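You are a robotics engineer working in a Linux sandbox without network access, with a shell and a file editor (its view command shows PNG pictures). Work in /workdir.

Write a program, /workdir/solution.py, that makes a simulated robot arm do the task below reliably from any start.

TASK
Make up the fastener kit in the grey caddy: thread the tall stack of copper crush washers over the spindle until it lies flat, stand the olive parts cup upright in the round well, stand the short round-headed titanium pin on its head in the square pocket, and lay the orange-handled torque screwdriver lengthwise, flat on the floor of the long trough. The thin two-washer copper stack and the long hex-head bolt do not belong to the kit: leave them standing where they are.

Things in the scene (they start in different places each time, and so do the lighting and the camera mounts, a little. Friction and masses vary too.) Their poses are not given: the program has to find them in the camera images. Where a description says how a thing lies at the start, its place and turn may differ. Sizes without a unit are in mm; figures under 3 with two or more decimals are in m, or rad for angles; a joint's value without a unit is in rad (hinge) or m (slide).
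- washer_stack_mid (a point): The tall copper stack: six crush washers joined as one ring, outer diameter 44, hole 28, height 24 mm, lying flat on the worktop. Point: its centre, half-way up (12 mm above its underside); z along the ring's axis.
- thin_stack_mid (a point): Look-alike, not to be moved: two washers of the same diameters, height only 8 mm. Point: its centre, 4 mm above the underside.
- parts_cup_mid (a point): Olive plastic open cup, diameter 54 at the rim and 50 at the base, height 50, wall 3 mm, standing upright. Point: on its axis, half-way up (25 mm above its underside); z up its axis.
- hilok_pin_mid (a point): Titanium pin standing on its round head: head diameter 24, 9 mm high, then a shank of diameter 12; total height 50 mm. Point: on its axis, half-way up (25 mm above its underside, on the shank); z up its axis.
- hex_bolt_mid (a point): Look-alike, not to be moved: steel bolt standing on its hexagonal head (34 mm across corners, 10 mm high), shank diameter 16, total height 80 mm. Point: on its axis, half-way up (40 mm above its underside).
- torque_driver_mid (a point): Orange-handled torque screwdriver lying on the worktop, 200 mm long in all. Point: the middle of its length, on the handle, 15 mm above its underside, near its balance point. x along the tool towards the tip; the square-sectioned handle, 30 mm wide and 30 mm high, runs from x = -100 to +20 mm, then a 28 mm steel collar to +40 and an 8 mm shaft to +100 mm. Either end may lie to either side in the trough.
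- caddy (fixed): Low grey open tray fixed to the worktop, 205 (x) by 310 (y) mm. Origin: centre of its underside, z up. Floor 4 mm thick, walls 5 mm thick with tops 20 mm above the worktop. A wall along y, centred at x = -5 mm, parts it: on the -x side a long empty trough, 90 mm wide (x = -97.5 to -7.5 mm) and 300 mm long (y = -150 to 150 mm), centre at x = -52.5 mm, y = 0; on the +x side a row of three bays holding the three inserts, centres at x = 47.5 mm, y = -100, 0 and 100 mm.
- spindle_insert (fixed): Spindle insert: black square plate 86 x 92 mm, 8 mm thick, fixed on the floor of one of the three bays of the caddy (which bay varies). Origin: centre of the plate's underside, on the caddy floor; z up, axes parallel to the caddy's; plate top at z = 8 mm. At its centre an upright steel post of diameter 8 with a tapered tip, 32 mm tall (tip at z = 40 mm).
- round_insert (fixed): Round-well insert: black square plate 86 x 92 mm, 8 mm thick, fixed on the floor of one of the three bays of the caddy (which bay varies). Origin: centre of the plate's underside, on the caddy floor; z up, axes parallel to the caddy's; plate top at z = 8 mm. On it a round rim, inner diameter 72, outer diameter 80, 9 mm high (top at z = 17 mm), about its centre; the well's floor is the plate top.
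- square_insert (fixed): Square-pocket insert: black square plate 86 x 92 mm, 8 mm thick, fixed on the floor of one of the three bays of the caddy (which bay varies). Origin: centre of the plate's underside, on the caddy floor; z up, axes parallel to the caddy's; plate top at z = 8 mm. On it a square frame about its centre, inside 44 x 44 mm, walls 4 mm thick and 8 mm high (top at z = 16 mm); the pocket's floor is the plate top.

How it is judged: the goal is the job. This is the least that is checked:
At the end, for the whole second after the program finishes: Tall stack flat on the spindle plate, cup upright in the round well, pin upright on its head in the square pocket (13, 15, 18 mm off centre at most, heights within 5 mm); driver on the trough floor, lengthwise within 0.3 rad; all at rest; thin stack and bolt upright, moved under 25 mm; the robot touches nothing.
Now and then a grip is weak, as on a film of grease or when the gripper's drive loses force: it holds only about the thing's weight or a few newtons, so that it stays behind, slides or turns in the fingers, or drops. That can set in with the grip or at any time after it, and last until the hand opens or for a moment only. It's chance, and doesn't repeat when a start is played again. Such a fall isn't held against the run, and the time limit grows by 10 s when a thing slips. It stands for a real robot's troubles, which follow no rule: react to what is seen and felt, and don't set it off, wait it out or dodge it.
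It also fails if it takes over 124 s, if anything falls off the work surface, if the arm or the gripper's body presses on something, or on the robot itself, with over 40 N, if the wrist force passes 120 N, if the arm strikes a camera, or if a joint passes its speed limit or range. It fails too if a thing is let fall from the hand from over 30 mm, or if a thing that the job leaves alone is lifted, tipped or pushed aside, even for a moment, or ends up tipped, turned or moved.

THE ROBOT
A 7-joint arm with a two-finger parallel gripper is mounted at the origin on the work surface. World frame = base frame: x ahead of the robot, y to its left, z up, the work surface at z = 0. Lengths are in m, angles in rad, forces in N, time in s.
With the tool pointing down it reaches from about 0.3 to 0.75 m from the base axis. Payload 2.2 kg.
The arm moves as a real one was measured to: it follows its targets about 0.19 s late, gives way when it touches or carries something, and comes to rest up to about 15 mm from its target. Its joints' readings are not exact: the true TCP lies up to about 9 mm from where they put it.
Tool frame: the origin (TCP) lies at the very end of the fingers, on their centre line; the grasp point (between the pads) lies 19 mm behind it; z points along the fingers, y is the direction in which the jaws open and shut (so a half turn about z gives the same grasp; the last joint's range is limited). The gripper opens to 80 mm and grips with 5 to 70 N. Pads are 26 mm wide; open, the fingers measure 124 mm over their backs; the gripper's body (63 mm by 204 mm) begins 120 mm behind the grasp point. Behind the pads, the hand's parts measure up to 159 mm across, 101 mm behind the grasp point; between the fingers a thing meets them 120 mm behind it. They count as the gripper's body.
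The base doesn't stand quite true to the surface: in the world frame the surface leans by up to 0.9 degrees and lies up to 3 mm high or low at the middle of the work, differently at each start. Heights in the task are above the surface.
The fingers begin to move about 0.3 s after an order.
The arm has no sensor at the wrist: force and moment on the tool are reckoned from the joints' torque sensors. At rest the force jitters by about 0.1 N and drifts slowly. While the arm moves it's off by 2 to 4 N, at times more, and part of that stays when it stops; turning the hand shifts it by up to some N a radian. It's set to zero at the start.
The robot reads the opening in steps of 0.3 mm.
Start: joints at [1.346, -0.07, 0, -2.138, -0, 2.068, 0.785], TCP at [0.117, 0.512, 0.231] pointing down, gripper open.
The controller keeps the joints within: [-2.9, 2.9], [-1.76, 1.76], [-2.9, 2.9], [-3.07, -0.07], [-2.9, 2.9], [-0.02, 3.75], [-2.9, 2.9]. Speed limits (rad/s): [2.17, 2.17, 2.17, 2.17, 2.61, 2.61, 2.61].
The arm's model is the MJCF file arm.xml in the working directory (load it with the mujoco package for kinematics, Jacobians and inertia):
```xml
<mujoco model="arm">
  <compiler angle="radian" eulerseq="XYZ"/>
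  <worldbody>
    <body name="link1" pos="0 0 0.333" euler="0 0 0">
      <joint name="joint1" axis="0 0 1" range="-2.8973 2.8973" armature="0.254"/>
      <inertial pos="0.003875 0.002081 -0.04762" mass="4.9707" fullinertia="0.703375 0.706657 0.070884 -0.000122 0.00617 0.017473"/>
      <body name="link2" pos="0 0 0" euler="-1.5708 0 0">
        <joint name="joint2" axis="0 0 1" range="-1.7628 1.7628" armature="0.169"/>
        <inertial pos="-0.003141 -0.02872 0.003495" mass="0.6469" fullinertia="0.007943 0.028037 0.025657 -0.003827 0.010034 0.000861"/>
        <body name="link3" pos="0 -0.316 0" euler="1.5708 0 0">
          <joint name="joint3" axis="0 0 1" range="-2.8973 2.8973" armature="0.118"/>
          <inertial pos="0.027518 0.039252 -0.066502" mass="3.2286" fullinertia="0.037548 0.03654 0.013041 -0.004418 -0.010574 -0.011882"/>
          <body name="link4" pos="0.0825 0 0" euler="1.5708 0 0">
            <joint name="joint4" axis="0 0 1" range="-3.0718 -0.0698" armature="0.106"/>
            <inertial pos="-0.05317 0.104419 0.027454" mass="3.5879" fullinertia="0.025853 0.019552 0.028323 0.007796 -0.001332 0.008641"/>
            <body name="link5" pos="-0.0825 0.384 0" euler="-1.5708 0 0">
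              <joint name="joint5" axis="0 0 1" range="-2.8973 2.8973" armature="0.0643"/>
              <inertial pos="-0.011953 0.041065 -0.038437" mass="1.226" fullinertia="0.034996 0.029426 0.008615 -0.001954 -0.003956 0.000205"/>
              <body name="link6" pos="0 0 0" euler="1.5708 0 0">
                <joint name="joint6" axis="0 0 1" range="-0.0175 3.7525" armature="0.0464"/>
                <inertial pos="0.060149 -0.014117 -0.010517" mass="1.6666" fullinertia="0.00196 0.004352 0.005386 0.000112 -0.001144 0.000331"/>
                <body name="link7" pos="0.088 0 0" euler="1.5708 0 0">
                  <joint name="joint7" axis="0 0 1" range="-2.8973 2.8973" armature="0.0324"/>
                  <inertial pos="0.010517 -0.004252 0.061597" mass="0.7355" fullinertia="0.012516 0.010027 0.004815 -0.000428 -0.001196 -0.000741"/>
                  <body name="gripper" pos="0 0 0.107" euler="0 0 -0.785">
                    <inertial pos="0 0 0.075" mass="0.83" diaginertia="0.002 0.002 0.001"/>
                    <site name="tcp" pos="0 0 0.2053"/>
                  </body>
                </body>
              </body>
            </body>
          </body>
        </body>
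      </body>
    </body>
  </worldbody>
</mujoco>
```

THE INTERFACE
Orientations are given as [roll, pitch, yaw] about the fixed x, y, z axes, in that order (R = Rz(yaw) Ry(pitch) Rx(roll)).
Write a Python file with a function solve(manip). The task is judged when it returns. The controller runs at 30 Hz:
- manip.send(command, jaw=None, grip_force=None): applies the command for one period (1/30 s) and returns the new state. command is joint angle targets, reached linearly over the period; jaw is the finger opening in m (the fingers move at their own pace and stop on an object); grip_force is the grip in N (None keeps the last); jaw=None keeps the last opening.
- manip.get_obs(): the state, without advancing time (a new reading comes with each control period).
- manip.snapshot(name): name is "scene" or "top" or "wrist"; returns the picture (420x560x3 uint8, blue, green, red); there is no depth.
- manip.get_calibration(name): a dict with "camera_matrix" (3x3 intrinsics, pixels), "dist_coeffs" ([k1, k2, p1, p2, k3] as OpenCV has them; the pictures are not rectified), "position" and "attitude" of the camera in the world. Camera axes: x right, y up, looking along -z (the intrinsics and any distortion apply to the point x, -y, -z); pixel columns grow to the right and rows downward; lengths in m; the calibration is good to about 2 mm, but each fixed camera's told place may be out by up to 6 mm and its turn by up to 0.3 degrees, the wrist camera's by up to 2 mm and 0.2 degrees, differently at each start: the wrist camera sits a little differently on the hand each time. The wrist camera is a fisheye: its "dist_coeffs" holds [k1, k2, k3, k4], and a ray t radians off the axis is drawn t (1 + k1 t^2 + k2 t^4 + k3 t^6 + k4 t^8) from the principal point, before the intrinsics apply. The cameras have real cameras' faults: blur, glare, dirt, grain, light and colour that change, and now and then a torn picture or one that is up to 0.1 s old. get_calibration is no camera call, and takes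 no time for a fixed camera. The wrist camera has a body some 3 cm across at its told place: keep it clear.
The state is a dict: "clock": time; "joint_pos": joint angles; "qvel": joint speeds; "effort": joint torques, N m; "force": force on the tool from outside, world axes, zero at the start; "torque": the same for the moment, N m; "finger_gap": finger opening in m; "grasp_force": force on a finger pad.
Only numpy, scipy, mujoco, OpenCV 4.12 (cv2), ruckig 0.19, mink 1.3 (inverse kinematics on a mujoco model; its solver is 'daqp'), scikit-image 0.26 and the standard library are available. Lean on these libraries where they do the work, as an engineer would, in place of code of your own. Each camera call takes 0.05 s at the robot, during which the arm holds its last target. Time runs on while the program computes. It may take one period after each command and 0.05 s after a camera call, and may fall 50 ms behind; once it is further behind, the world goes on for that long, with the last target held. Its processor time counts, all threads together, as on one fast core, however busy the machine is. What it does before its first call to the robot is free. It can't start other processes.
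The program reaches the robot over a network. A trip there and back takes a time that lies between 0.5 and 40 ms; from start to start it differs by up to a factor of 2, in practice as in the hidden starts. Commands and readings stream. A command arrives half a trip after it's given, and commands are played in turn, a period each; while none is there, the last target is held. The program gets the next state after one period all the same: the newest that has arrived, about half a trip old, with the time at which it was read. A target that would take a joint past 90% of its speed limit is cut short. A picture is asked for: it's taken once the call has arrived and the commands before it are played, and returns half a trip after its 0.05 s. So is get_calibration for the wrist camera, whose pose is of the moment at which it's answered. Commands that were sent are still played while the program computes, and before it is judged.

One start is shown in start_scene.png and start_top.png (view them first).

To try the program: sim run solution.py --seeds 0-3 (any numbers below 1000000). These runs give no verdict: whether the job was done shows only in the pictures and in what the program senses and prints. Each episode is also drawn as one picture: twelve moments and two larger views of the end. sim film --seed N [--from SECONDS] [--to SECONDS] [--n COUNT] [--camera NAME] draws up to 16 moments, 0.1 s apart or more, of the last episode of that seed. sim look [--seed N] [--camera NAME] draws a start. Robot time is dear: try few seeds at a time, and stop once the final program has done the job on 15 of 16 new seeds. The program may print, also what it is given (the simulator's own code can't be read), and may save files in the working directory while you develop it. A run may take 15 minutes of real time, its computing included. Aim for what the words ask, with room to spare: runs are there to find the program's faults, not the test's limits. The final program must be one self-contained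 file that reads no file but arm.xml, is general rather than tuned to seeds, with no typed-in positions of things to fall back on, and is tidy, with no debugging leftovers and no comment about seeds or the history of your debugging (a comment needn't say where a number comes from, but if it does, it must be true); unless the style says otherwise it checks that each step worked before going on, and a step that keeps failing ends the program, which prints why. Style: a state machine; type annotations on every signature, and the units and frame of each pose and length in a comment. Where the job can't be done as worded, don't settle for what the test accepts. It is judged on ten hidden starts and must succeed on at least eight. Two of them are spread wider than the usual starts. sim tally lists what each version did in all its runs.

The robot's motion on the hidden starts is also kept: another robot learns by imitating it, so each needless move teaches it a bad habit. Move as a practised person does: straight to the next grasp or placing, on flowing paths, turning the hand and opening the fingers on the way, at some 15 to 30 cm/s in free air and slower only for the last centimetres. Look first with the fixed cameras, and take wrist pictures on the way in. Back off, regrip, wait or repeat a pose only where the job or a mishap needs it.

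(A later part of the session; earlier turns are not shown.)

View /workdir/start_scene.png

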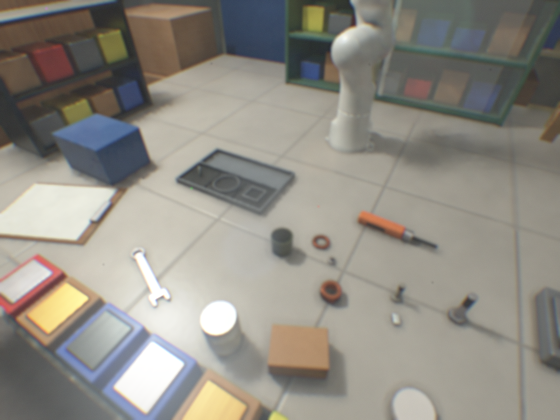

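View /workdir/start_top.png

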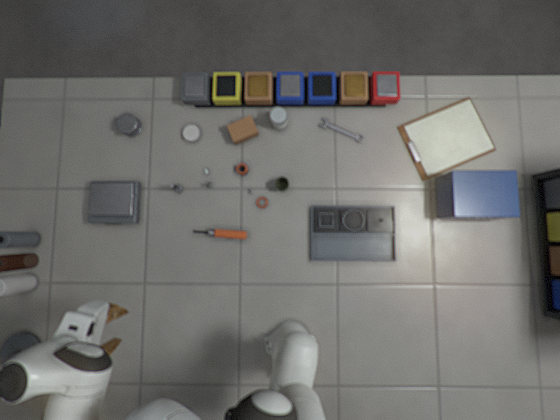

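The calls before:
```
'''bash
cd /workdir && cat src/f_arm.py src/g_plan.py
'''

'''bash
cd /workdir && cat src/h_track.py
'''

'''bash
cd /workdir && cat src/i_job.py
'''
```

```text
# --------------------------------------------------------------------------- the arm
# A "stance" is where the hand is: the TCP's x, y, z (m, world), its yaw about the vertical,
# and its pitch about the jaw axis (rad; zero points straight down).

PERIOD = 1 / 30  # s
JOINT_SPEEDS = 0.75 * np.array([2.17] * 4 + [2.61] * 3)  # rad/s
ACROSS = [0, 1, 3, 4]  # the entries of a stance other than its height
FAST, LIFT, APPROACH, NEAR, CREEP = 0.27, 0.2, 0.13, 0.055, 0.025  # m/s
FULLY_OPEN = 0.08  # m
GRIP_FORCE = 30.0  # N
PICTURE_AGE = 0.06  # of a picture, against the reading that comes with it, s

# The arm's servo, fitted to logged motion: springs and dampers at the joints and at the TCP.
SERVO_DELAY = 0.065  # s
JOINT_STIFFNESS = np.diag([81, 81, 104, 23.5, 84, 90, 10.2])  # N m/rad
JOINT_DAMPING = np.diag([13.1, 15.0, 4.6, 6.7, 3.0, 10.4, 1.3])  # N m s/rad
HAND_STIFFNESS = np.diag([292] * 3 + [8.7] * 3)  # N/m, N m/rad
HAND_DAMPING = np.diag([20.6] * 3 + [1.3] * 3)  # N s/m, N m s/rad
JOINT_FRICTION = np.array([1.05, 1.5, 1.0, 0.7, 1.5, 2.3, 0.26])  # N m
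JOINT_LOAD = np.array([0.16, -1.6, 0, 0.8, 0, 0, 0])  # left uncompensated, N m
EXTRA_INERTIA = np.array([0.09, 0.68, 0.1, 0.18, 0.1, 0.4, 0.04])  # kg m^2


def hand_pose(stance: Array) -> Pose:
    """The tool frame in the world (m) at a stance."""
    return Pose(np.array(stance[:3]), turn(UP * stance[3]) @ turn([0, stance[4], 0]) * (1, -1, -1))


class Glide:
    """A jerk-limited motion of some coordinates, whose target may change at any time."""

    def __init__(self, start: Array, speeds: Sequence[float], accelerations: Sequence[float]) -> None:
        self.planner = ruckig.Ruckig(len(start))
        self.path = ruckig.Trajectory(len(start))
        self.state = ruckig.InputParameter(len(start))
        self.state.synchronization = ruckig.Synchronization.Phase
        self.state.max_velocity = list(speeds)
        self.state.max_acceleration = list(accelerations)
        self.state.max_jerk = [5 * a for a in accelerations]
        self.remaining = 0.0  # s
        self.halt(start)

    def halt(self, position: Array) -> None:
        self.state.current_position = self.state.target_position = list(position)
        self.state.current_velocity = self.state.current_acceleration = [0.0] * len(position)

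    def advance(self, target: Array, duration: float) -> list[float]:
        """The position after a further duration (s) on the way to the target."""
        state = self.state
        state.target_position = list(target)
        try:
            self.planner.calculate(state, self.path)
        except ruckig.RuckigError:  # rounding can leave no way to synchronise the axes
            state.synchronization = ruckig.Synchronization.No
            self.planner.calculate(state, self.path)
            state.synchronization = ruckig.Synchronization.Phase
        self.remaining = max(self.path.duration - duration, 0.0)
        if self.remaining:
            state.current_position, state.current_velocity, state.current_acceleration = \
                self.path.at_time(duration)
        else:
            self.halt(target)
        return state.current_position


class Kinematics:
    def __init__(self) -> None:
        self.model = mujoco.MjModel.from_xml_path("arm.xml")
        self.model.opt.gravity[:] = 0  # the arm carries its own weight
        self.configuration = mink.Configuration(self.model)
        self.hand = mink.FrameTask("tcp", "site", position_cost=1.0, orientation_cost=0.3)
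        self.elbow_up = mink.PostureTask(self.model, np.array([0, 0, 0.04, 0, 0, 0, 0]))
        self.elbow_up.set_target(np.zeros(7))
        self.limits = [mink.ConfigurationLimit(self.model, min_distance_from_limits=0.08)]

    def forward(self, joints: Array) -> Pose:
        """The tool frame in the world (m)."""
        self.configuration.update(joints)
        site = self.configuration.data.site("tcp")
        return Pose(site.xpos.copy(), site.xmat.reshape(3, 3).copy())

    def inverse(self, pose: Pose, joints: Array) -> Array:
        """Joint angles near the given ones that bring the tool to a nearby world pose (m)."""
        self.configuration.update(joints)
        self.hand.set_target(mink.SE3.from_rotation_and_translation(mink.SO3.from_matrix(pose.R), pose.p))
        for _ in range(2):
            step = mink.solve_ik(self.configuration, [self.hand, self.elbow_up], 1.0, "daqp",
                                 damping=2e-4, limits=self.limits)
            self.configuration.integrate_inplace(step, 1.0)
        return self.configuration.q

    def lead(self, joints: Array, speeds: Array, accelerations: Array, sliding: Array, trim: Array) -> Array:
        """How far (rad) the targets must lead the joints for the servo to make this motion.

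        sliding is the way each joint last moved (-1 to 1); trim shifts the TCP (m, world).
        """
        self.configuration.update(joints)
        data = self.configuration.data
        jacobian = np.zeros((6, 7))
        mujoco.mj_jacSite(self.model, data, jacobian[:3], jacobian[3:], self.model.site("tcp").id)
        data.qvel[:], data.qacc[:] = speeds, accelerations
        mujoco.mj_inverse(self.model, data)
        torque = (data.qfrc_inverse + EXTRA_INERTIA * accelerations + JOINT_FRICTION * sliding + JOINT_LOAD
                  + (JOINT_DAMPING + jacobian.T @ HAND_DAMPING @ jacobian) @ speeds)
        return (np.linalg.solve(JOINT_STIFFNESS + jacobian.T @ HAND_STIFFNESS @ jacobian, torque)
                + np.linalg.pinv(jacobian, 0.02)[:, :3] @ trim)

    def can_follow(self, stances: Sequence[Array], joints: Array) -> bool:
        """Whether the arm, at the first stance with these joints, can pass through the rest."""
        for start, end in itertools.pairwise(stances):
            for stance in np.linspace(start, end, 13)[1:]:
                joints = self.inverse(hand_pose(stance), joints)
            error = self.forward(joints).inverse() @ hand_pose(end)
            if np.linalg.norm(error.p) > 0.002 or np.linalg.norm(turn_vector(error.R)) > 0.02:
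                return False
            if joints[3] > -0.65:  # the elbow is all but straight
                return False
        return True


def interpolate(time: float, times: Sequence[float], values: Sequence[Array]) -> Array:
    """The vector at a time (s) between recorded ones."""
    return np.array([np.interp(time, times, column) for column in np.transpose(values)])


class Arm:
    """Moves the hand smoothly towards `goal`, a stance, one control period at a time.

    Height has a glide of its own, so lifting, crossing and lowering blend into one arch.
    The targets lead the path by the servo's lag; what error remains is fed back.
    """

    def __init__(self, manip: Any, kinematics: Kinematics) -> None:
        self.manip, self.kinematics = manip, kinematics
        self.readings = deque([manip.get_obs()], maxlen=30)
        self.joints = np.array(self.reading["joint_pos"])  # on the path, rad
        self.command = self.joints.copy()
        self.speeds, self.sliding, self.duration = np.zeros(7), np.zeros(7), PERIOD  # of the last step
        self.hand = kinematics.forward(self.joints)  # measured tool frame in the world, m
        self.stance = np.array([*self.hand.p, heading_of(self.hand.R[:, 0]), 0.0])  # on the path
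        self.goal = self.stance.copy()
        # The path just run: time (s), and TCP (m, world) followed by joint speeds (rad/s).
        self.trail = deque([(self.clock, np.r_[self.hand.p, self.speeds])], maxlen=8)
        self.across = Glide(self.stance[ACROSS], (FAST, FAST, 1.1, 0.6), (0.6, 0.6, 2.5, 1.5))
        self.height = Glide(self.stance[2:3], (FAST,), (0.6,))
        self.trim = np.zeros(3)  # integrated error of the TCP, m, world
        self.jaw = FULLY_OPEN  # ordered opening, m
        self.wrist = Camera.from_calibration(manip.get_calibration("wrist"))
        self.mount = self.hand.inverse() @ self.wrist.pose  # camera in the tool frame, m

    @property
    def reading(self) -> dict[str, Any]:
        return self.readings[-1]

    @property
    def clock(self) -> float:
        return self.reading["clock"]

    @property
    def gap(self) -> float:
        """Finger opening, m."""
        return self.reading["finger_gap"]

    @property
    def grip_is_weak(self) -> bool:
        return all(self.readings[-k]["grasp_force"] < 0.4 * GRIP_FORCE for k in (1, 2))

    def step(self, climb: float = LIFT, touching: bool = False, early: float = 0.0) -> None:
        """Run one period, changing height at up to `climb` (m/s); no feedback while touching.

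        The path catches up with time lost to a picture, and may be run some time (s) early.
        """
        late = self.clock - self.trail[-1][0]
        duration = PERIOD + early + (min(late, 0.05) if late > 0.02 else 0.0)
        way = np.abs(self.goal[:2] - self.stance[:2]) + 1e-6
        self.across.state.max_velocity = ([FAST * way.max() / np.hypot(*way)] * 2
                                          + self.across.state.max_velocity[2:])
        ahead = climb * (np.sqrt(climb / self.height.state.max_jerk[0]) + duration)  # room to stop, m
        self.stance[ACROSS] = self.across.advance(self.goal[ACROSS], duration)
        self.stance[2:3] = self.height.advance(
            np.clip(self.goal[2:3], self.stance[2] - ahead, self.stance[2] + ahead), duration)

        due = interpolate(self.clock - SERVO_DELAY, *zip(*self.trail))
        error = np.clip(due[:3] - self.hand.p, -0.005, 0.005) * (not touching)
        damping = 0.06 * (due[3:] - self.reading["qvel"]) * (not touching)  # rad
        self.trim = np.clip(self.trim + 2.5 * duration * error, -0.015, 0.015)
        joints = self.kinematics.inverse(hand_pose(self.stance), self.joints)
        speeds = (joints - self.joints) / duration
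        between, self.duration = (duration + self.duration) / 2, duration
        self.sliding = np.clip(self.sliding + (joints - self.joints) / 0.002, -1, 1)
        target = joints + self.kinematics.lead(joints, 1.5 * speeds - 0.5 * self.speeds,
                                               (speeds - self.speeds) / between, self.sliding,
                                               self.trim + 0.3 * error)
        self.joints, self.speeds = joints, speeds
        change = target + damping - self.command
        self.command = self.command + change / max(1.0, np.abs(change / JOINT_SPEEDS).max() / PERIOD)
        self.take(self.manip.send(self.command, jaw=self.jaw, grip_force=GRIP_FORCE))
        self.trail.append((self.clock + early, np.r_[self.stance[:3], speeds]))

    def run_until(self, reached: Callable[[], bool]) -> None:
        while not reached():
            self.step()

    def take(self, reading: dict[str, Any]) -> None:
        self.readings.append(reading)
        self.hand = self.kinematics.forward(reading["joint_pos"])

    def hold_height(self) -> None:
        """Hold the height at which the hand is now."""
        self.goal[2] = self.stance[2] = self.hand.p[2]
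        self.height.halt(self.goal[2:3])
        before = self.stance.copy()
        before[ACROSS] -= self.duration * np.array(self.across.state.current_velocity)
        self.joints = self.kinematics.inverse(hand_pose(self.stance), self.joints)
        self.speeds = (self.joints - self.kinematics.inverse(hand_pose(before), self.joints)) / self.duration

    def push(self) -> float:
        """Upward force (N) that has come on the tool in the last moments."""
        forces = [reading["force"][2] for reading in self.readings]
        return float(forces[-1] - np.median(forces[-16:]))

    def look(self, climb: float = LIFT, touching: bool = False) -> WristView:
        """Run one period and take a wrist picture on the move."""
        self.step(climb, touching, early=PERIOD)
        image = self.manip.snapshot("wrist")
        self.take(self.manip.get_obs())
        clocks, joints = zip(*((reading["clock"], reading["joint_pos"]) for reading in self.readings))
        hand = self.kinematics.forward(interpolate(self.clock - PICTURE_AGE, clocks, joints))
        return WristView(image, replace(self.wrist, pose=hand @ self.mount), hand, self.gap,
                         flat_distance(hand.p, self.hand.p) / PICTURE_AGE)


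# Outline of a finger: distance out from its pad and z in the tool frame, m.
FINGER_PROFILE = ((0, 0), (0.002, 0), (0.036, -0.058), (0.04, -0.125), (0, -0.125))


class WristView(View):
    """A wrist picture with the fingers masked out."""

    def __init__(self, image: Array, camera: Camera, hand: Pose, gap: float, speed: float) -> None:
        """The hand's world pose (m), finger opening (m) and level speed (m/s) are of that moment."""
        super().__init__(cv2.medianBlur(image, 3), camera, 0.6, 0.012)
        self.hand, self.speed = hand, speed
        for side in (-1, 1):
            self.hide(hand.apply(np.array([(x, side * (gap / 2 + y), z) for x in (-0.012, 0.012)
                                           for y, z in FINGER_PROFILE])))


def hand_clearance(stance: Array, gap: float, points: Array) -> float:
    """Least distance (m) from world points to the hand, at a stance and a finger opening (m)."""
    x, y, z = hand_pose(stance).local(points).T
    finger_back = gap / 2 + np.interp(-z, (0, 0.03, 0.12), (0.02, 0.028, 0.04))

    def outside(*beyond: Array) -> Array:
        return np.linalg.norm(np.maximum(beyond, 0), axis=0) + np.minimum(np.max(beyond, axis=0), 0)

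    return float(min(outside(np.abs(x) - 0.013, np.abs(y) - finger_back, z).min(),
                     outside(np.abs(x) - 0.032, np.abs(y) - 0.102, z + 0.12).min(),
                     outside(np.abs(x - 0.06) - 0.04, np.abs(y) - 0.045, z + 0.165).min()))


# --------------------------------------------------------------------------- planning

@dataclass(frozen=True)
class Part:
    """A thing that belongs in the kit. Lengths in m."""
    name: str
    shape: Shape
    width: float  # between the pads
    widest: float
    tips: float  # height of the fingertips above its origin when it is gripped from above
    lying_height: float  # of its origin above the floor when it lies on its side
    fence: float  # height above its seat's floor of what it must be threaded past
    tolerance: float  # how far off its seat's centre it may end

    @property
    def stands(self) -> bool:
        """Whether it belongs upright."""
        return self.shape is not DRIVER

    def origin_height(self, rotation: Array) -> float:
        """Height (m) of its origin above the floor when it rests with this world rotation."""
        return -self.shape.solids[0].z0 if abs(rotation[2, 2]) > 0.7 else self.lying_height


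KIT = (Part("washer stack", STACK, 0.044, 0.044, -0.006, 0.022, 0.032, 0.012),
       Part("cup", CUP, 0.054, 0.054, -0.005, 0.026, 0.009, 0.013),
       Part("pin", PIN, 0.012, 0.024, -0.007, 0.0095, 0.008, 0.016),
       Part("driver", DRIVER, 0.030, 0.030, -0.005, 0.015, 0.016, 0.05))
JAW_ROOM = 0.024  # how much wider than a thing the fingers are on the way in, m
RELEASE_ROOM = 0.014  # and on the way out, m
# What may stand beyond the mapped worktop, in the way of a tilted hand: world points, m.
UNMAPPED = np.array([(radius * np.cos(angle), radius * np.sin(angle), z) for radius in (0.78, 0.82, 0.86)
                     for angle in np.arange(-1.5, 1.5, 0.04) for z in (0.09, 0.13)])


def seat_of(part: Part, layout: Layout) -> Pose:
    """World pose (m) in which the part belongs."""
    if part.stands:
        z = PLATE_TOP + part.origin_height(np.eye(3))
        return layout.caddy @ Pose(np.array([BAY_X, layout.bays[part.shape], z]), np.eye(3))
    return layout.caddy @ Pose(np.array([TROUGH_X, 0, TROUGH_FLOOR + part.lying_height]), lying(np.pi / 2))


def obstacles(layout: Layout, but: Shape | None) -> Array:
    """World points (m) on the caddy and on all known things but one."""
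    spindle = Tube(PLATE_TOP, 0.044, 0.004, 0.004, x=BAY_X, y=layout.bays[STACK])
    return np.vstack([Shape(layout.caddy_shape.solids + (spindle,), 0.008).points(layout.caddy)]
                     + [shape.points(pose) for shape, pose in layout.poses.items() if shape is not but])


def floor_height(point: Array, caddy: Pose) -> float:
    """World height (m) of the worktop, trough or plate below a world point (m)."""
    x, y, _ = caddy.local(point)
    inside = abs(x) < 0.1025 and abs(y) < 0.155
    return caddy.p[2] + inside * (PLATE_TOP if x > -0.005 else TROUGH_FLOOR)


def skyline(points: Array, start: Array, end: Array, radius: float) -> float:
    """Greatest height (m) of the world points within the radius (m) of a level path."""
    way, offsets = end[:2] - start[:2], points[:, :2] - start[:2]
    along = np.clip(offsets @ way / (way @ way + 1e-9), 0, 1)
    near = np.linalg.norm(offsets - along[:, None] * way, axis=1) < radius
    return float(points[near, 2].max(initial=0.015))


def nearest_turn(angle: float, to: float, period: float) -> float:
    """The angle, give or take whole periods, that is nearest to another (all rad)."""
    return angle + period * round((to - angle) / period)


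def grasp_stance(part: Part, pose: Pose, yaw: float, pitch: float) -> Array:
    """The stance that grips the part at a world pose (m), at or near a yaw and a pitch (rad)."""
    axis = pose.R[:, 2]
    if abs(axis[2]) < 0.7:
        yaw = nearest_turn(heading_of(axis), yaw, np.pi)
    if not part.stands:
        tcp = pose.p + UP * part.tips - 0.004 * axis
    elif pitch and part.shape is PIN:
        tcp = pose.p + 0.003 * axis + UP * (0.013 * abs(np.sin(pitch)) + 0.002 - part.lying_height)
    elif pitch:
        tcp = pose.p + 0.014 * hand_pose(np.array([0, 0, 0, yaw, pitch])).R[:, 2]
    else:
        tcp = pose.p + UP * part.tips
    return np.array([*tcp, yaw, pitch])


def place_stance(part: Part, seat: Pose, held: Pose, yaw: float) -> Array:
    """The stance, at or near a yaw (rad), that seats a part held so in the tool frame (m)."""
    x, _, z = held.R[:, 2]
    if part.stands:
        pitch = np.arctan2(-x, -z)
    else:
        pitch, yaw = np.arctan(-z / x), nearest_turn(heading_of(seat.R[:, 2]), yaw, np.pi)
    if abs(pitch) < 0.1:  # so small a lean settles by itself
        pitch = 0.0
    offset = hand_pose(np.array([0, 0, 0, yaw, pitch])).apply(held.p)
    return np.array([*(seat.p - offset), yaw, pitch])


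def free_spot(part: Part, held: Pose, layout: Layout, near: Array) -> Array | None:
    """The stance nearest to a given one that stands a part, held so (tool frame, m), on bare worktop."""
    points = np.vstack([obstacles(layout, part.shape), *layout.oddments])
    outline = part.shape.points(hand_pose(near) @ held) - near[:3]
    others = KDTree(points[:, :2])
    for shift in sorted(itertools.product(np.arange(-0.08, 0.09, 0.02), repeat=2), key=np.linalg.norm):
        spot = np.array([*(near[:2] + shift), layout.caddy.p[2] - outline[:, 2].min(), *near[3:]])
        if (0.33 < np.hypot(*spot[:2]) < 0.7 and floor_height(spot[:3], layout.caddy) == layout.caddy.p[2]
                and others.query(outline[:, :2] + spot[:2])[0].min() > 0.025
                and hand_clearance(spot, part.width + JAW_ROOM, points) > 0.02):
            return spot
    return None


@dataclass(frozen=True)
class Plan:
    """How the hand is turned (rad, as in a stance) to grasp a part and to place it."""
    part: Part
    cost: float
    grasp_yaw: float
    grasp_pitch: float
    place_yaw: float


def plan_part(part: Part, layout: Layout, arm: Arm) -> Plan:
    """Choose the hand's turns: clear of the neighbours first, then with the least turning."""
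    pose, seat = layout.poses[part.shape], seat_of(part, layout)
    points = obstacles(layout, part.shape)
    oddments = np.array(layout.oddments).reshape(-1, 3) + 0.012 * UP
    fallen = part.stands and abs(pose.R[2, 2]) < 0.7
    if fallen:
        points = np.vstack([points, UNMAPPED])

    def yaws(place: Pose) -> Array:
        radial = heading_of(place.p)
        if abs(place.R[2, 2]) > 0.7:
            return radial + np.arange(-1.8, 3.4, 0.15)
        choices = heading_of(place.R[:, 2]) + np.pi * np.arange(-2, 3)
        return choices[(choices > radial - 1.95) & (choices < radial + 3.5)]

    def crowding(stance: Array, gap: float) -> float:
        cost = 0.0
        for cloud, wanted, weight in ((points, 0.022, 6.0), (oddments, 0.025, 3.0)):  # m
            cloud = cloud[np.abs(cloud[:, :2] - stance[:2]).max(1) < (0.3 if fallen else 0.11)]
            if len(cloud):
                cost += weight * max(0.0, 1 - hand_clearance(stance, gap, cloud) / wanted) ** 2
        return cost

    options = []
    place_yaws, place_costs = yaws(seat), {}
    for yaw, lean in itertools.product(yaws(pose), (0.8, 0.55, 0.3) if fallen else (0.0,)):
        pitch = lean * np.sign(np.cos(yaw - heading_of(pose.R[:, 2])))
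        grasp = grasp_stance(part, pose, yaw, pitch)
        held = hand_pose(grasp).inverse() @ pose
        if pitch not in place_costs:
            place_costs[pitch] = np.array([
                crowding(place_stance(part, seat, held, y), part.widest + RELEASE_ROOM) for y in place_yaws])
            if fallen:  # the tilted hand hides what is behind it, so have the caddy ahead
                ahead = np.cos(place_yaws - heading_of(layout.caddy.p - seat.p)) * np.sign(pitch)
                place_costs[pitch] -= 0.5 * ahead
        costs = (crowding(grasp, part.width + JAW_ROOM) + place_costs[pitch] - 2 * lean
                 + 0.3 * (yaw - arm.stance[3]) ** 2 + 0.3 * (place_yaws - yaw) ** 2
                 + 0.05 * (place_yaws - heading_of(seat.p) - 0.5) ** 2)
        options += [(Plan(part, cost, yaw, pitch, y), grasp, held) for cost, y in zip(costs, place_yaws)]
    options.sort(key=lambda option: option[0].cost)
    out_of_reach = set()
    for plan, grasp, held in options:
        if not fallen:
            return plan
        if tuple(grasp) in out_of_reach or not arm.kinematics.can_follow([arm.stance, grasp], arm.command):
            out_of_reach.add(tuple(grasp))
        elif arm.kinematics.can_follow(
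                [arm.stance, grasp, place_stance(part, seat, held, plan.place_yaw)], arm.command):
            return plan
    raise JobError(f"the {part.name} lies where the hand cannot right it")
```

```text
# --------------------------------------------------------------------------- wrist camera

SEEN = 0.33  # the edge score from which a thing counts as found
LOOK_ALIKES = {STACK: THIN_STACK, PIN: BOLT}
CADDY_FREEDOM = np.array([0.006, 0.006, 0.006, 0.005, 0.005, 0.04])  # m and rad
MAY_LEAN = np.array([0.005, 0.005, 0.004, 0.08, 0.08, 0.08])  # a loose thing's freedom, m and rad


def look_alike(shape: Shape, pose: Pose) -> tuple[Shape, Pose] | None:
    """What might be taken for the shape at a world pose (m), and its pose."""
    if shape in LOOK_ALIKES and pose.R[2, 2] > 0.9:
        other = LOOK_ALIKES[shape]
        return other, Pose(pose.p + UP * (shape.solids[0].z0 - other.solids[0].z0), np.eye(3))
    if shape in (CUP, PIN) and abs(pose.R[2, 2]) < 0.7:
        return shape, Pose(pose.p, turn(UP * np.pi) @ pose.R)
    return None


class Tracker:
    """The world pose (m) of a thing at rest, brought up to date from wrist pictures.

    Pictures taken at speed count for less, as their moment is unsure, and a sighting that
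    disagrees with the rest, as from a torn or stale picture, is left out.
    """

    def __init__(self, pose: Pose, freedom: Array) -> None:
        """freedom is how far the pose may be out along (m) and about (rad) the world axes."""
        self.pose, self.freedom = pose, freedom
        self.sightings: list[Pose] = []
        self.doubts: list[float] = []  # the level error to be expected of each sighting, m
        self.sure = False  # whether enough sightings agree
        self.misses = 0
        self.impostors = 0  # misses in which the thing's look-alike was there instead

    def update(self, view: WristView, shape: Shape) -> bool:
        """Look for the shape near its pose; tells whether it was found."""
        fit = view.find(shape, self.pose, 0.014 if self.sure else 0.028)[1]
        if shape is not PIN:  # too small to tell its distance by
            fit = view.sweep(shape, fit)
        fit = view.refine(shape, fit, self.freedom)
        score = view.score(shape, fit)[0]
        rival = None if self.sure else look_alike(shape, self.pose)
        if rival and view.find(*rival, 0.024)[0] > max(score + 0.14, 0.45):
            self.impostors += 1
            score = 0.0
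        if score < SEEN:
            self.misses += 1
            return False
        self.sightings.append(fit)
        self.doubts = [1.2 * doubt for doubt in self.doubts] + [np.hypot(0.0012, 0.02 * view.speed)]
        self.combine(self.sightings[-4:], np.array(self.doubts[-4:]))
        return True

    def combine(self, poses: list[Pose], doubts: Array) -> None:
        """Average the largest group of world poses that agree within their doubts (m)."""
        points = np.array([pose.p for pose in poses])
        apart = np.linalg.norm((points[:, None] - points) * (1, 1, 0.5), axis=-1)
        agree = apart < 2.5 * np.hypot(doubts[:, None], doubts)
        weights = agree[np.lexsort((doubts, -agree.sum(1)))[0]] / doubts ** 2
        self.sure = np.count_nonzero(weights) >= 2 and weights.sum() > 0.003 ** -2
        twists = [turn_vector(pose.R @ self.pose.R.T) for pose in poses]
        point = np.average(points, 0, np.stack([weights, weights, weights ** 0.3], 1))
        self.pose = Pose(point, turn(np.average(twists, 0, weights)) @ self.pose.R)


def squared_up(held: Pose) -> Pose:
    """A pose in the tool frame (m) once the closing pads have centred and aligned it."""
    axis = held.R[:, 2]
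    return Pose(held.p * (1, 0, 1), Rotation.align_vectors(axis * (1, 0, 1), axis)[0].as_matrix() @ held.R)


def pose_in_hand(view: WristView, part: Part, held: Pose) -> Pose:
    """The part's pose in the tool frame (m), given the last one: it may have slid or swung."""
    hand = view.hand
    if part.shape is PIN:  # the fingers hide it
        return held
    freedom = np.array([0.003, 0.001, 0.0015, 0, 0.04, 0])

    def fitted(start: Pose) -> tuple[float, Pose]:
        fit = view.refine(part.shape, start, freedom, hand.R)
        return view.score(part.shape, fit)[0], hand.inverse() @ fit

    score, fit = fitted(hand @ held)
    if score > 0.42:
        return fit

    def best_of(starts: Iterable[Pose]) -> Pose:
        trials = [view.find(part.shape, hand @ start, 0.008) for start in starts]
        found = [(match, hand.inverse() @ pose) for match, pose in trials]
        return max(found, key=lambda trial: trial[0] - 20 * abs(trial[1].p[1]))[1]

    moved = best_of(Pose(np.array([0, 0, z]), held.R) for z in np.arange(-0.01, part.width / 2, 0.006))
    pivot = Pose(np.array([0, 0, -0.01]), np.eye(3))  # between the pads, m, tool frame
    swings = np.arange(-0.4, 0.5, 0.2) if part.stands else np.arange(-0.9, 1.0, 0.15)  # rad
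    moved = best_of([moved] + [Pose(pivot.p, turn([0, swing, 0])) @ pivot.inverse()
                               @ (moved if part.stands else held) for swing in swings])
    moved_score, moved = fitted(hand @ moved)
    if moved_score > max(score + 0.08, SEEN) and abs(moved.p[1]) < 0.004:
        return moved
    return fit if score > SEEN else held


def colour_match(view: View, shape: Shape) -> Array:
    """How much (0 to 1) each pixel has the colour of the cup, or else of copper and orange."""
    blue, green, red = cv2.split(view.tones - np.median(view.tones[view.clear > 0][::20], axis=0))
    amount = (2 * green - red - blue - 0.03) / 0.1 if shape is CUP else (red - green) / 0.2
    return np.clip(amount, 0, 1) * view.clear


def hide_known(view: WristView, layout: Layout, but: Shape) -> None:
    """Mask the other things out, and for the pin, which has no colour to go by, the caddy's edges."""
    for shape, pose in [*layout.poses.items(), (layout.caddy_shape, layout.caddy)]:
        tracker = Tracker(pose, CADDY_FREEDOM)
        if shape is but or view.score(shape, pose)[1] < 0.05:
            continue
        tracker.update(view, shape)
        if shape in layout.poses:
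            for solid in shape.solids:
                view.hide(Shape((solid,), shape.step).points(tracker.pose))
        elif but is PIN:
            view.hide_edges(shape, tracker.pose)


def resting(view: View, part: Part, point: Array, rotation: Array, caddy: Pose) -> Pose:
    """The part's world pose (m) on the floor, if its origin is seen in line with a world point."""
    eye = view.camera.pose.p
    z = floor_height(point, caddy) + part.origin_height(rotation)
    return Pose(eye + (point - eye) * (z - eye[2]) / (point[2] - eye[2]), rotation)


def pin_fits(view: View, part: Part, caddy: Pose, grid: Grid, wanted: Array) -> list[tuple[float, Pose]]:
    """Scored world poses (m) for the pin in the wanted cells: by its edges and its dark thread."""
    shade = blur(view.tones.mean(2), 1.5)
    coloured = blur(colour_match(view, STACK), 3.0)

    def thread(pixels: Array, pose: Pose) -> Array:
        """Credit for a grey thread darker than the shank, with the origin drawn at the pixels."""
        if pose.R[2, 2] > 0.7:  # seen end on, it does not show
            return np.zeros(pixels.shape[:2])
        origin, *places = view.camera.project(pose.apply(np.outer([0, -0.008, 0.009, 0.018], UP)))
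        neck, shank, band = (pixels + (place - origin) for place in places)
        contrast = np.minimum(sample(shade, neck), sample(shade, shank)) - sample(shade, band)
        return 0.7 * np.clip(contrast, -0.1, 0.5) - 0.17 - 0.25 * sample(coloured, band)

    starts = []
    slope = turn([0, 0.14, 0])  # it lies on its head's rim and its tip
    for rotation in [np.eye(3)] + [lying(heading) @ slope for heading in np.arange(0, 2 * np.pi, 0.2)]:
        z = caddy.p[2] + PLATE_TOP / 2 + part.origin_height(rotation)
        middle = Pose(grid.world(np.array(grid.size) / 2, z), rotation)
        scores = view.score_map(PIN, rotation, z, grid, wanted) + thread(grid.pixels(view.camera, z), middle)
        for cell in peak_local_max(scores * wanted, 10, 0.15, num_peaks=3):
            pose = resting(view, part, grid.world(cell, z), rotation, caddy)
            starts.append((scores[tuple(cell)] + view.even_score(PIN, pose), pose))
    poses = [fit_leaning(view, part, start)[1] for _, start in sorted(starts, key=lambda start: -start[0])[:8]]
    return [(view.even_score(PIN, pose) + thread(view.camera.project(pose.p[None, None]), pose).item(), pose)
            for pose in poses]


def coloured_fits(view: View, part: Part, caddy: Pose, grid: Grid, wanted: Array) -> list[tuple[float, Pose]]:
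    """Scored world poses (m) for a coloured part in the wanted cells: by colour, then by edges."""
    shape = part.shape
    body = shape.solids[0]  # the coloured piece
    colour = colour_match(view, shape)

    def colour_contrast(pose: Pose) -> float:
        inside = np.zeros(colour.shape, np.uint8)
        outline = view.camera.project(Shape((body,), shape.step).points(pose))
        cv2.fillConvexPoly(inside, cv2.convexHull(np.rint(outline).astype(np.int32)), 1)
        around = cv2.dilate(inside, np.ones((15, 15), np.uint8)) - inside
        return cv2.mean(colour, inside)[0] - 2 * cv2.mean(colour, around)[0]

    z = caddy.p[2] + PLATE_TOP / 2 + part.lying_height
    plan = sample(colour, grid.pixels(view.camera, z))
    size = np.sqrt(part.width * (body.z1 - body.z0)) / grid.cell
    blobs = (blur(plan, 0.5 * size) - 1.5 * blur(plan, size)) * wanted
    ends_up = [np.eye(3)] * part.stands + [turn([np.pi, 0, 0])] * (shape is CUP)
    rotations = ends_up + [lying(heading) for heading in np.arange(0, 2 * np.pi, 0.2 if part.stands else 0.13)]
    fits = []
    for cell in peak_local_max(blobs, round(size), 0.02, 0.5, exclude_border=False, num_peaks=2):
        starts = [view.find(shape, resting(view, part, grid.world(cell, z) - R[:, 2] * (body.z0 + body.z1) / 2,
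                                           R, caddy), 0.02) for R in rotations]
        starts[len(ends_up):] = sorted(starts[len(ends_up):], key=lambda start: -start[0])[:5]
        fits += [fit_leaning(view, part, start) for _, start in starts]
    return [(score + 0.5 * (colour_contrast(pose) - 0.45) - 0.12 * (pose.R[2, 2] < -0.7), pose)
            for score, pose in fits]


def find_fallen(view: WristView, part: Part, layout: Layout, near: Array, radius: float) -> Pose | None:
    """World pose (m) of a part at rest, any way up, if it shows within about a radius (m) of a point."""
    hide_known(view, layout, part.shape)
    finder = pin_fits if part.shape is PIN else coloured_fits
    for count, good in ((1, 0.5), (int(np.ceil(radius / 0.05)), 0.38)):
        grid = Grid(near[:2] - 0.049 * count, (count, count), 0.0014, 70)
        fits = finder(view, part, layout.caddy, grid, np.linalg.norm(grid.points(0.0), axis=-1) < REACH[1] + 0.03)
        if part.shape is PIN:
            fits = [(score - 0.15 * any(flat_distance(pose.p, point) < 0.018 for point in layout.oddments), pose)
                    for score, pose in fits]
        score, pose = max(fits, key=lambda fit: fit[0] - 0.5 * flat_distance(fit[1].p, near), default=(0.0, None))
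        if score > good:
            return pose
    return None


def fit_leaning(view: View, part: Part, pose: Pose) -> tuple[float, Pose]:
    """Score and world pose (m) of a part near a pose, allowing that it may lean on something."""
    def fitted(start: Pose, handicap: float) -> tuple[float, Pose]:
        fit = view.refine(part.shape, view.refine(part.shape, start, MAY_LEAN), MAY_LEAN / 2)
        score, share = view.score(part.shape, fit)
        return score * min(1.0, share / 0.75) - handicap, fit

    level = fitted(view.find(part.shape, pose, 0.012)[1], 0.0)
    if level[0] > 0.48:
        return level
    if abs(pose.R[2, 2]) > 0.7:
        leans = [angle * lying(2 * np.pi * k / count)[:, 2]
                 for angle, count in ((0.22, 6), (0.45, 10)) for k in range(count)]
    else:
        leans = [angle * np.cross(UP, pose.R[:, 2]) for angle in (-0.3, -0.15, 0.15, 0.3)]
    leaning = max((view.find(part.shape, Pose(pose.p + 0.004 * UP, turn(lean) @ pose.R), 0.012)
                   for lean in leans), key=lambda trial: trial[0])[1]
    return max(level, fitted(leaning, 0.04), key=lambda fit: fit[0])


def is_seated(part: Part, pose: Pose, layout: Layout) -> bool:
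    """Whether a part at this world pose (m) is properly in its place."""
    seat = seat_of(part, layout)
    if flat_distance(pose.p, seat.p) > part.tolerance:
        return False
    if part.stands:
        return abs(pose.R[2, 2]) > np.cos(0.15 if part.shape is CUP else 0.25)
    ends = layout.caddy.local(pose.apply(np.array([-0.1 * UP, 0.1 * UP])))
    return bool(np.abs(ends[:, 0] - TROUGH_X).max() < 0.03 and abs(pose.R[:, 2] @ seat.R[:, 2]) > np.cos(0.2))
```

```text
# --------------------------------------------------------------------------- the job

class Arch:
    """Steers the hand up, across and down to a stance, over whatever stands in between."""

    def __init__(self, arm: Arm, end: Array, points: Array, reach: float, hang: float, arrive: float) -> None:
        """Lengths in m: the hand and its load extend `reach` about the TCP and `hang` below it;
        `points` (world) are to be cleared; the TCP comes over the end at world height `arrive` or more."""
        self.arm = arm
        start = arm.stance
        self.leave = max(skyline(points, start, start, reach + 0.02) + hang + 0.004, start[2] + 0.012)
        self.enter = max(skyline(points, end, end, reach + 0.02) + hang + 0.004, arrive)
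        self.top = max(skyline(points, start, end, reach + 0.04) + hang, self.enter) + 0.03
        self.crossing = self.sinking = False

    def steer(self, end: Array, down_to: float, landing: float) -> float:
        """Set the arm's goal for the end stance, but for a height of `down_to` (m, world).

        Returns the speed (m/s) for changing height, which falls to `landing` at the end.
        """
        arm = self.arm
        height = arm.stance[2]
        if self.crossing:
            self.sinking |= arm.across.remaining < 0.3 + (min(height, self.top) - self.enter) / APPROACH
        self.crossing |= height >= min(self.leave, self.top - 0.02)
        if self.crossing:
            arm.goal[ACROSS] = end[ACROSS]
        arm.goal[2] = down_to if self.sinking else self.top
        if arm.goal[2] > height:
            return LIFT
        if not self.sinking:
            return float(np.clip((height - self.top) / max(arm.across.remaining - 0.5, 0.1), CREEP, APPROACH))
        return float(np.clip(landing + 2.5 * (height - end[2] - 0.016), landing, APPROACH))

    def lined_up(self, end: Array, hover: float) -> bool:
        """Whether the hand is in a funnel that narrows onto the end stance at height `hover` (m)."""
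        slack = max(self.arm.hand.p[2] - hover, 0.0)
        return (flat_distance(self.arm.hand.p, end) < 0.006 + 0.4 * slack
                and np.abs(self.arm.stance - end)[3:].max() < 0.05 + 4 * slack)


class State(Enum):
    SURVEY = auto()  # map the worktop with the fixed cameras
    CHOOSE = auto()  # pick the next part and the hand's turns
    REACH = auto()  # go down around it, guided by the wrist camera
    GRIP = auto()
    CARRY = auto()  # to its seat, until it touches down
    SET_DOWN = auto()  # the grip has gone weak: put the part down, to grip it afresh
    SNAG = auto()  # it touched down too early: see why
    RELEASE = auto()
    CHECK = auto()  # see, while rising, that it is seated
    SEARCH = auto()  # find a part that is not where it should be
    FINISH = auto()
    DONE = auto()


class Job:
    """The state machine. Each state's method does its step and returns the next state."""

    def __init__(self, manip: Any) -> None:
        self.manip = manip
        self.arm = Arm(manip, Kinematics())
        self.to_do = list(KIT)
        self.failures = dict.fromkeys(KIT, 0)
        self.handled: set[Part] = set()
        self.snagged: set[Part] = set()
        self.disturbed = False  # whether something has fallen near the caddy
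        self.layout: Layout
        self.plan: Plan
        self.spot: Array  # the stance in which the part was picked up or is to be put by
        self.held: Pose  # of the part in the tool frame, m

    def run(self) -> None:
        steps = {State.SURVEY: self.survey, State.CHOOSE: self.choose, State.REACH: self.reach,
                 State.GRIP: self.grip, State.CARRY: self.carry, State.SNAG: self.snag,
                 State.RELEASE: self.release, State.CHECK: self.check, State.SEARCH: self.search,
                 State.SET_DOWN: self.set_down, State.FINISH: self.finish}
        state = State.SURVEY
        while state is not State.DONE:
            state = steps[state]()

    @property
    def part(self) -> Part:
        return self.plan.part

    def mishap(self, what: str, then: State) -> State:
        """Note a failed step; one that keeps failing ends the job."""
        print(f"{self.arm.clock:.1f} s: the {self.part.name} {what}")
        self.failures[self.part] += 1
        if self.failures[self.part] > 5:
            raise JobError(f"the {self.part.name} keeps failing; last, it {what}")
        return then

    def fixed_view(self, name: str, count: int) -> FixedView:
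        return FixedView([self.manip.snapshot(name) for _ in range(count)],
                         Camera.from_calibration(self.manip.get_calibration(name)))

    def survey(self) -> State:
        self.layout = survey(self.fixed_view("top", 3), self.fixed_view("scene", 1))
        return State.CHOOSE

    def choose(self) -> State:
        if not self.to_do:
            return State.FINISH
        ranked = []
        for part in self.to_do:
            plan = plan_part(part, self.layout, self.arm)
            detour = flat_distance(self.layout.poses[part.shape].p, self.arm.hand.p) * (not self.handled)
            ranked.append((plan.cost + 2 * detour + 0.5 * (part.shape is PIN), plan))
            self.arm.step()
        self.plan = min(ranked, key=lambda entry: entry[0])[1]
        return State.REACH

    def reach(self) -> State:
        arm, part, plan = self.arm, self.part, self.plan
        standing = np.array([0.006, 0.006, 0.002 if part.shape is PIN else 0.005, 0, 0, 0.04])  # m, rad
        tracker = Tracker(self.layout.poses[part.shape], MAY_LEAN / 2 if part in self.handled else standing)
        rise = part.shape.points(tracker.pose)[:, 2].max() - tracker.pose.p[2] + 0.008  # to above it, m
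        rise += 0.013 * abs(np.sin(plan.grasp_pitch))
        stance = grasp_stance(part, tracker.pose, plan.grasp_yaw, plan.grasp_pitch)
        arch = Arch(arm, stance, obstacles(self.layout, None), 0.07 + 0.1 * abs(plan.grasp_pitch), 0.0,
                    tracker.pose.p[2] + rise + 0.025)
        arch.crossing = arch.sinking = arch.lined_up(stance, np.inf)  # as when gripping afresh
        next_look, deadline = arm.clock, arm.clock + 10.0
        while arm.clock < deadline:
            off, above = flat_distance(arm.hand.p, stance), arm.hand.p[2] - stance[2]
            hover = tracker.pose.p[2] + rise
            lined_up = tracker.sure and arch.lined_up(stance, hover)
            waiting = min(hover, arm.stance[2]) if arch.lined_up(stance, hover) else hover
            climb = arch.steer(stance, stance[2] if lined_up else waiting, NEAR)
            if arch.crossing:
                arm.jaw = min(part.width + JAW_ROOM, FULLY_OPEN)
            if arch.sinking and arm.hand.p[2] < hover and arm.push() > 6.0:
                arm.hold_height()
                if above > 0.01:
                    return self.mishap("could not be reached: the fingers met something", State.SEARCH)
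                arm.goal[2] += 0.003
                return State.GRIP
            if lined_up and above < (0.012 if off < 0.004 else 0.004):  # it arrives before the fingers start
                return State.GRIP
            if arch.sinking and off < 0.06 and (above > 0.02 or not lined_up) and arm.clock >= next_look:
                tracker.update(arm.look(climb), part.shape)
                if tracker.misses >= 6 and not tracker.sure:
                    return self.mishap("is not where it was thought to be", self.think_again(tracker))
                self.layout.poses[part.shape] = tracker.pose
                stance = grasp_stance(part, tracker.pose, plan.grasp_yaw, plan.grasp_pitch)
                next_look = arm.clock + (0.18 if tracker.sure else 0.08)
            else:
                arm.step(climb, touching=arm.reading["grasp_force"] > 0.3)
        return self.mishap("could not be lined up with", State.SEARCH)

    def think_again(self, tracker: Tracker) -> State:
        """The wrist camera does not bear the map out: take the next likeliest reading of it."""
        poses, shape = self.layout.poses, self.part.shape
        rival = look_alike(shape, poses[shape]) if tracker.impostors >= 3 else None
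        if rival and rival[0] is shape:
            poses[shape] = rival[1]
        elif self.part in self.handled:
            return State.SEARCH
        elif rival:
            poses[shape], poses[rival[0]] = upright(shape, poses[rival[0]].p), rival[1]
        elif shape is PIN and self.layout.spare_pins:
            self.layout.spare_pins.append(poses[PIN])
            poses[PIN] = self.layout.spare_pins.pop(0)
        else:
            return State.SEARCH
        return State.CHOOSE

    def grip(self) -> State:
        arm, part = self.arm, self.part
        self.handled.add(part)
        arm.jaw = 0.0
        deadline = arm.clock + 2.0
        while arm.clock < deadline and arm.gap > part.width - 0.008:
            pressing = arm.reading["grasp_force"] > 0.3
            arm.step(NEAR, touching=pressing)
            if arm.stance[2] > arm.goal[2] and arm.push() > 5.0:  # the fingertips are on the floor
                arm.hold_height()
                arm.goal[2] += 0.002
            stalled = arm.readings[-3]["finger_gap"] - arm.gap < 2e-4 or arm.reading["grasp_force"] > 25.0
            if stalled and arm.gap < part.widest + 0.004:
                self.held = squared_up(arm.hand.inverse() @ self.layout.poses[part.shape])
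                self.spot = arm.goal.copy()
                return State.CARRY
        return self.mishap(f"was not gripped: the fingers closed to {1000 * arm.gap:.0f} mm", State.SEARCH)

    def carry(self) -> State:
        arm, part, layout = self.arm, self.part, self.layout
        tracker = Tracker(layout.caddy, CADDY_FREEDOM)
        stance = place_stance(part, seat_of(part, layout), self.held, self.plan.place_yaw)
        hang = max(s[2] - part.shape.points(hand_pose(s) @ self.held)[:, 2].min() for s in (arm.stance, stance))
        arch = Arch(arm, stance, obstacles(layout, part.shape),
                    (0.06 if part.stands else 0.105) + 0.1 * abs(stance[4]), max(hang, 0.01),
                    stance[2] + part.fence + 0.03)
        next_look, deadline = arm.clock, arm.clock + 12.0
        pressing_on = False  # with a weak grip, for want of a nearer place than the seat
        while arm.clock < deadline:
            if not self.still_holding():
                return self.mishap("slipped from the fingers", State.SEARCH)
            off, above = flat_distance(arm.hand.p, stance), arm.hand.p[2] - stance[2]
            if arm.grip_is_weak and not pressing_on:
                if self.choose_spot(stance, arch.crossing):
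                    return self.mishap("is held too weakly", State.SET_DOWN)
                pressing_on = True
            hover = stance[2] + part.fence + 0.007
            lined_up = tracker.sure and arch.lined_up(stance, hover)
            climb = arch.steer(stance, stance[2] - 0.015 if lined_up else hover, CREEP)
            if arch.sinking and off < 0.02 and arm.push() > (4.0 if above < 0.012 else 6.0):
                arm.hold_height()
                return State.RELEASE if above < 0.005 else State.SNAG
            if lined_up and arm.stance[2] < stance[2] - 0.014:
                arm.hold_height()
                return State.RELEASE
            if arch.sinking and off < 0.06 and (above > 0.018 or not lined_up) and arm.clock >= next_look:
                view = self.look_past_part(climb)
                if tracker.update(view, layout.caddy_shape):
                    layout.caddy = tracker.pose
                    if len(tracker.sightings) == 2 and len(self.to_do) == len(KIT):
                        layout.bay_votes = layout.bay_votes + bay_evidence(view, tracker.sightings[-1])
                stance = place_stance(part, seat_of(part, layout), self.held, self.plan.place_yaw)
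                next_look = arm.clock + (0.18 if tracker.sure else 0.08)
            else:
                arm.step(climb)
        raise JobError(f"the {part.name} could not be lined up with the caddy")

    def still_holding(self) -> bool:
        """Whether the part is between the fingers. While it is, its place on the map follows."""
        arm = self.arm
        if arm.gap < self.part.width - 0.008:
            return False
        if arm.readings[-3]["finger_gap"] - arm.gap < 0.001:
            self.layout.poses[self.part.shape] = arm.hand @ self.held
        return True

    def choose_spot(self, seat: Array, under_way: bool) -> bool:
        """Find where to set the part down at once; false if going on to the seat stance is as good."""
        arm = self.arm
        if not under_way:
            return flat_distance(arm.stance, self.spot) < 0.005
        stop = arm.stance.copy()
        stop[ACROSS] += 0.32 * np.array(arm.across.state.current_velocity)  # where the hand can halt
        spot = free_spot(self.part, self.held, self.layout, stop) if abs(seat[4]) < 0.2 else None
        if spot is None or flat_distance(stop, seat) < flat_distance(stop, spot) + 0.1:
            return False
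        self.spot = spot
        return True

    def set_down(self) -> State:
        arm, part = self.arm, self.part
        arm.hold_height()
        arm.goal[ACROSS] = self.spot[ACROSS]
        while arm.stance[2] > self.spot[2] - 0.002:
            if not self.still_holding():
                return State.SEARCH
            if arm.across.remaining < 0.25:
                arm.goal[2] = self.spot[2] - 0.004
            above = arm.stance[2] - self.spot[2]
            if arm.height.state.current_velocity[0] < -CREEP and above < 0.03 and arm.push() > 8.0:
                break
            arm.step(float(np.clip(3 * above, NEAR, LIFT)))
        arm.hold_height()
        pose = self.layout.poses[part.shape]
        self.layout.poses[part.shape] = pose.moved(UP * (self.spot[2] - arm.hand.p[2]))
        self.open_fingers(part.width + JAW_ROOM, 0.012)
        self.plan = replace(self.plan, grasp_yaw=self.spot[3])
        return State.REACH

    def open_fingers(self, gap: float, wait_for: float) -> None:
        """Order an opening (m), and wait until the fingers have parted by some way (m)."""
        arm = self.arm
        arm.jaw = min(gap, FULLY_OPEN)
        enough, deadline = min(arm.gap + wait_for, arm.jaw - 0.002), arm.clock + 2.0
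        while arm.gap < enough:
            if arm.clock > deadline:
                raise JobError("the fingers do not open")
            arm.step(NEAR, touching=True)

    def look_past_part(self, climb: float, touching: bool = False) -> WristView:
        """Take a wrist picture, see in it how the part is held, and mask the part out."""
        view = self.arm.look(climb, touching)
        self.held = pose_in_hand(view, self.part, self.held)
        view.hide(self.part.shape.points(view.hand @ self.held))
        return view

    def snag(self) -> State:
        """It has either slid down in the fingers, and so is seated, or caught on an edge."""
        arm, part, layout = self.arm, self.part, self.layout
        tracker = Tracker(layout.caddy, CADDY_FREEDOM)
        if tracker.update(self.look_past_part(CREEP, touching=True), layout.caddy_shape):
            layout.caddy = tracker.pose
        pose, seat = arm.hand @ self.held, seat_of(part, layout)
        low = pose.p[2] - seat.p[2] < (0.025 if part in self.snagged or part.shape is PIN else 0.007)
        if low and flat_distance(pose.p, seat.p) < 0.6 * part.tolerance:
            return State.RELEASE
        self.snagged.add(part)
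        return self.mishap("touched down too early", State.CARRY)

    def release(self) -> State:
        self.open_fingers(self.part.widest + RELEASE_ROOM, 0.002)
        return State.CHECK

    def check(self) -> State:
        arm, part, layout = self.arm, self.part, self.layout
        start = arm.hand.p[2]
        arm.goal[2] = start + 0.075
        for rise in (0.015, 0.05, 0.068):  # m
            arm.run_until(lambda: arm.stance[2] > start + rise)
            score, pose = fit_leaning(arm.look(), part, self.seat_as_held())
            if score > SEEN - 0.05 and is_seated(part, pose, layout):
                layout.poses[part.shape] = pose
                self.to_do.remove(part)
                return State.CHOOSE
        return self.mishap("is not seated", State.SEARCH)

    def seat_as_held(self) -> Pose:
        """The part's seat (world, m), with the driver the way round that it was laid."""
        seat = seat_of(self.part, self.layout)
        if self.part.stands:
            return seat
        pose = self.layout.poses[DRIVER]
        return Pose(np.array([*pose.p[:2], seat.p[2]]), lying(heading_of(pose.R[:, 2])))

    def look_down_on(self, point: Array, height: float, yaw: float) -> WristView:
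        """A still wrist picture of a world point (m), from a TCP height (m) and yaw (rad)."""
        arm = self.arm
        stance = np.array([*(point - 0.04 * lying(yaw)[:, 2])[:2], height, yaw, 0.0])
        distance = np.hypot(*stance[:2])
        stance[:2] *= np.clip(distance, 0.33, 0.78 - 0.45 * height) / distance
        arch = Arch(arm, stance, obstacles(self.layout, self.part.shape), 0.07, 0.0, height - 0.03)
        deadline = arm.clock + 6.0
        while arm.clock < deadline and (np.abs(arm.stance - stance).max() > 0.001 or arm.gap < 0.06):
            arm.step(arch.steer(stance, height, APPROACH))
            if arch.crossing:
                arm.jaw = FULLY_OPEN
        return arm.look()

    def search(self) -> State:
        """Look close by where the part was last known to be, then more widely."""
        part, layout = self.part, self.layout
        near = layout.poses[part.shape].p
        radial = heading_of(near)
        yaw = float(np.clip(self.arm.stance[3], radial - 1.8, radial + 3.3))
        other_yaw = yaw + (2.2 if yaw < radial + 0.8 else -2.2)
        for height, radius, turned in ((0.11, 0.13, yaw), (0.24, 0.3, yaw), (0.24, 0.3, other_yaw)):
            pose = find_fallen(self.look_down_on(near, height, turned), part, layout, near, radius)
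            if pose and pose.R[2, 2] > -0.7:
                layout.poses[part.shape] = pose
                self.disturbed |= min(flat_distance(p, layout.caddy.p) for p in (pose.p, near)) < 0.25
                if is_seated(part, pose, layout):
                    self.to_do.remove(part)
                return State.CHOOSE
        raise JobError(f"the {part.name} is " + ("upside down" if pose else "nowhere to be seen"))

    def finish(self) -> State:
        """Draw clear. If something fell near the caddy, see that all is still in place."""
        arm, layout = self.arm, self.layout
        if not self.disturbed:
            arm.run_until(lambda: arm.stance[2] > arm.goal[2] - 0.001)
            return State.DONE
        self.disturbed = False
        yaw = nearest_turn(heading_of(layout.caddy.R[:, 0]), heading_of(layout.caddy.p), np.pi)
        doubtful = [part for part in KIT if part.stands]
        for _ in range(3):
            view = self.look_down_on(layout.caddy.apply(np.array([BAY_X, 0, 0])), 0.14, yaw)
            fits = {part: fit_leaning(view, part, seat_of(part, layout)) for part in doubtful}
            doubtful = [part for part, (score, pose) in fits.items()
                        if score < SEEN - 0.05 or not is_seated(part, pose, layout)]
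            if not doubtful:
                return State.DONE
        self.plan = replace(self.plan, part=doubtful[0])
        self.to_do.append(self.part)
        return self.mishap("has been knocked out of place", State.SEARCH)


def solve(manip: Any) -> None:
    try:
        Job(manip).run()
        print("The kit is complete.")
    except JobError as error:
        print(f"Stopped: {error}.")
```

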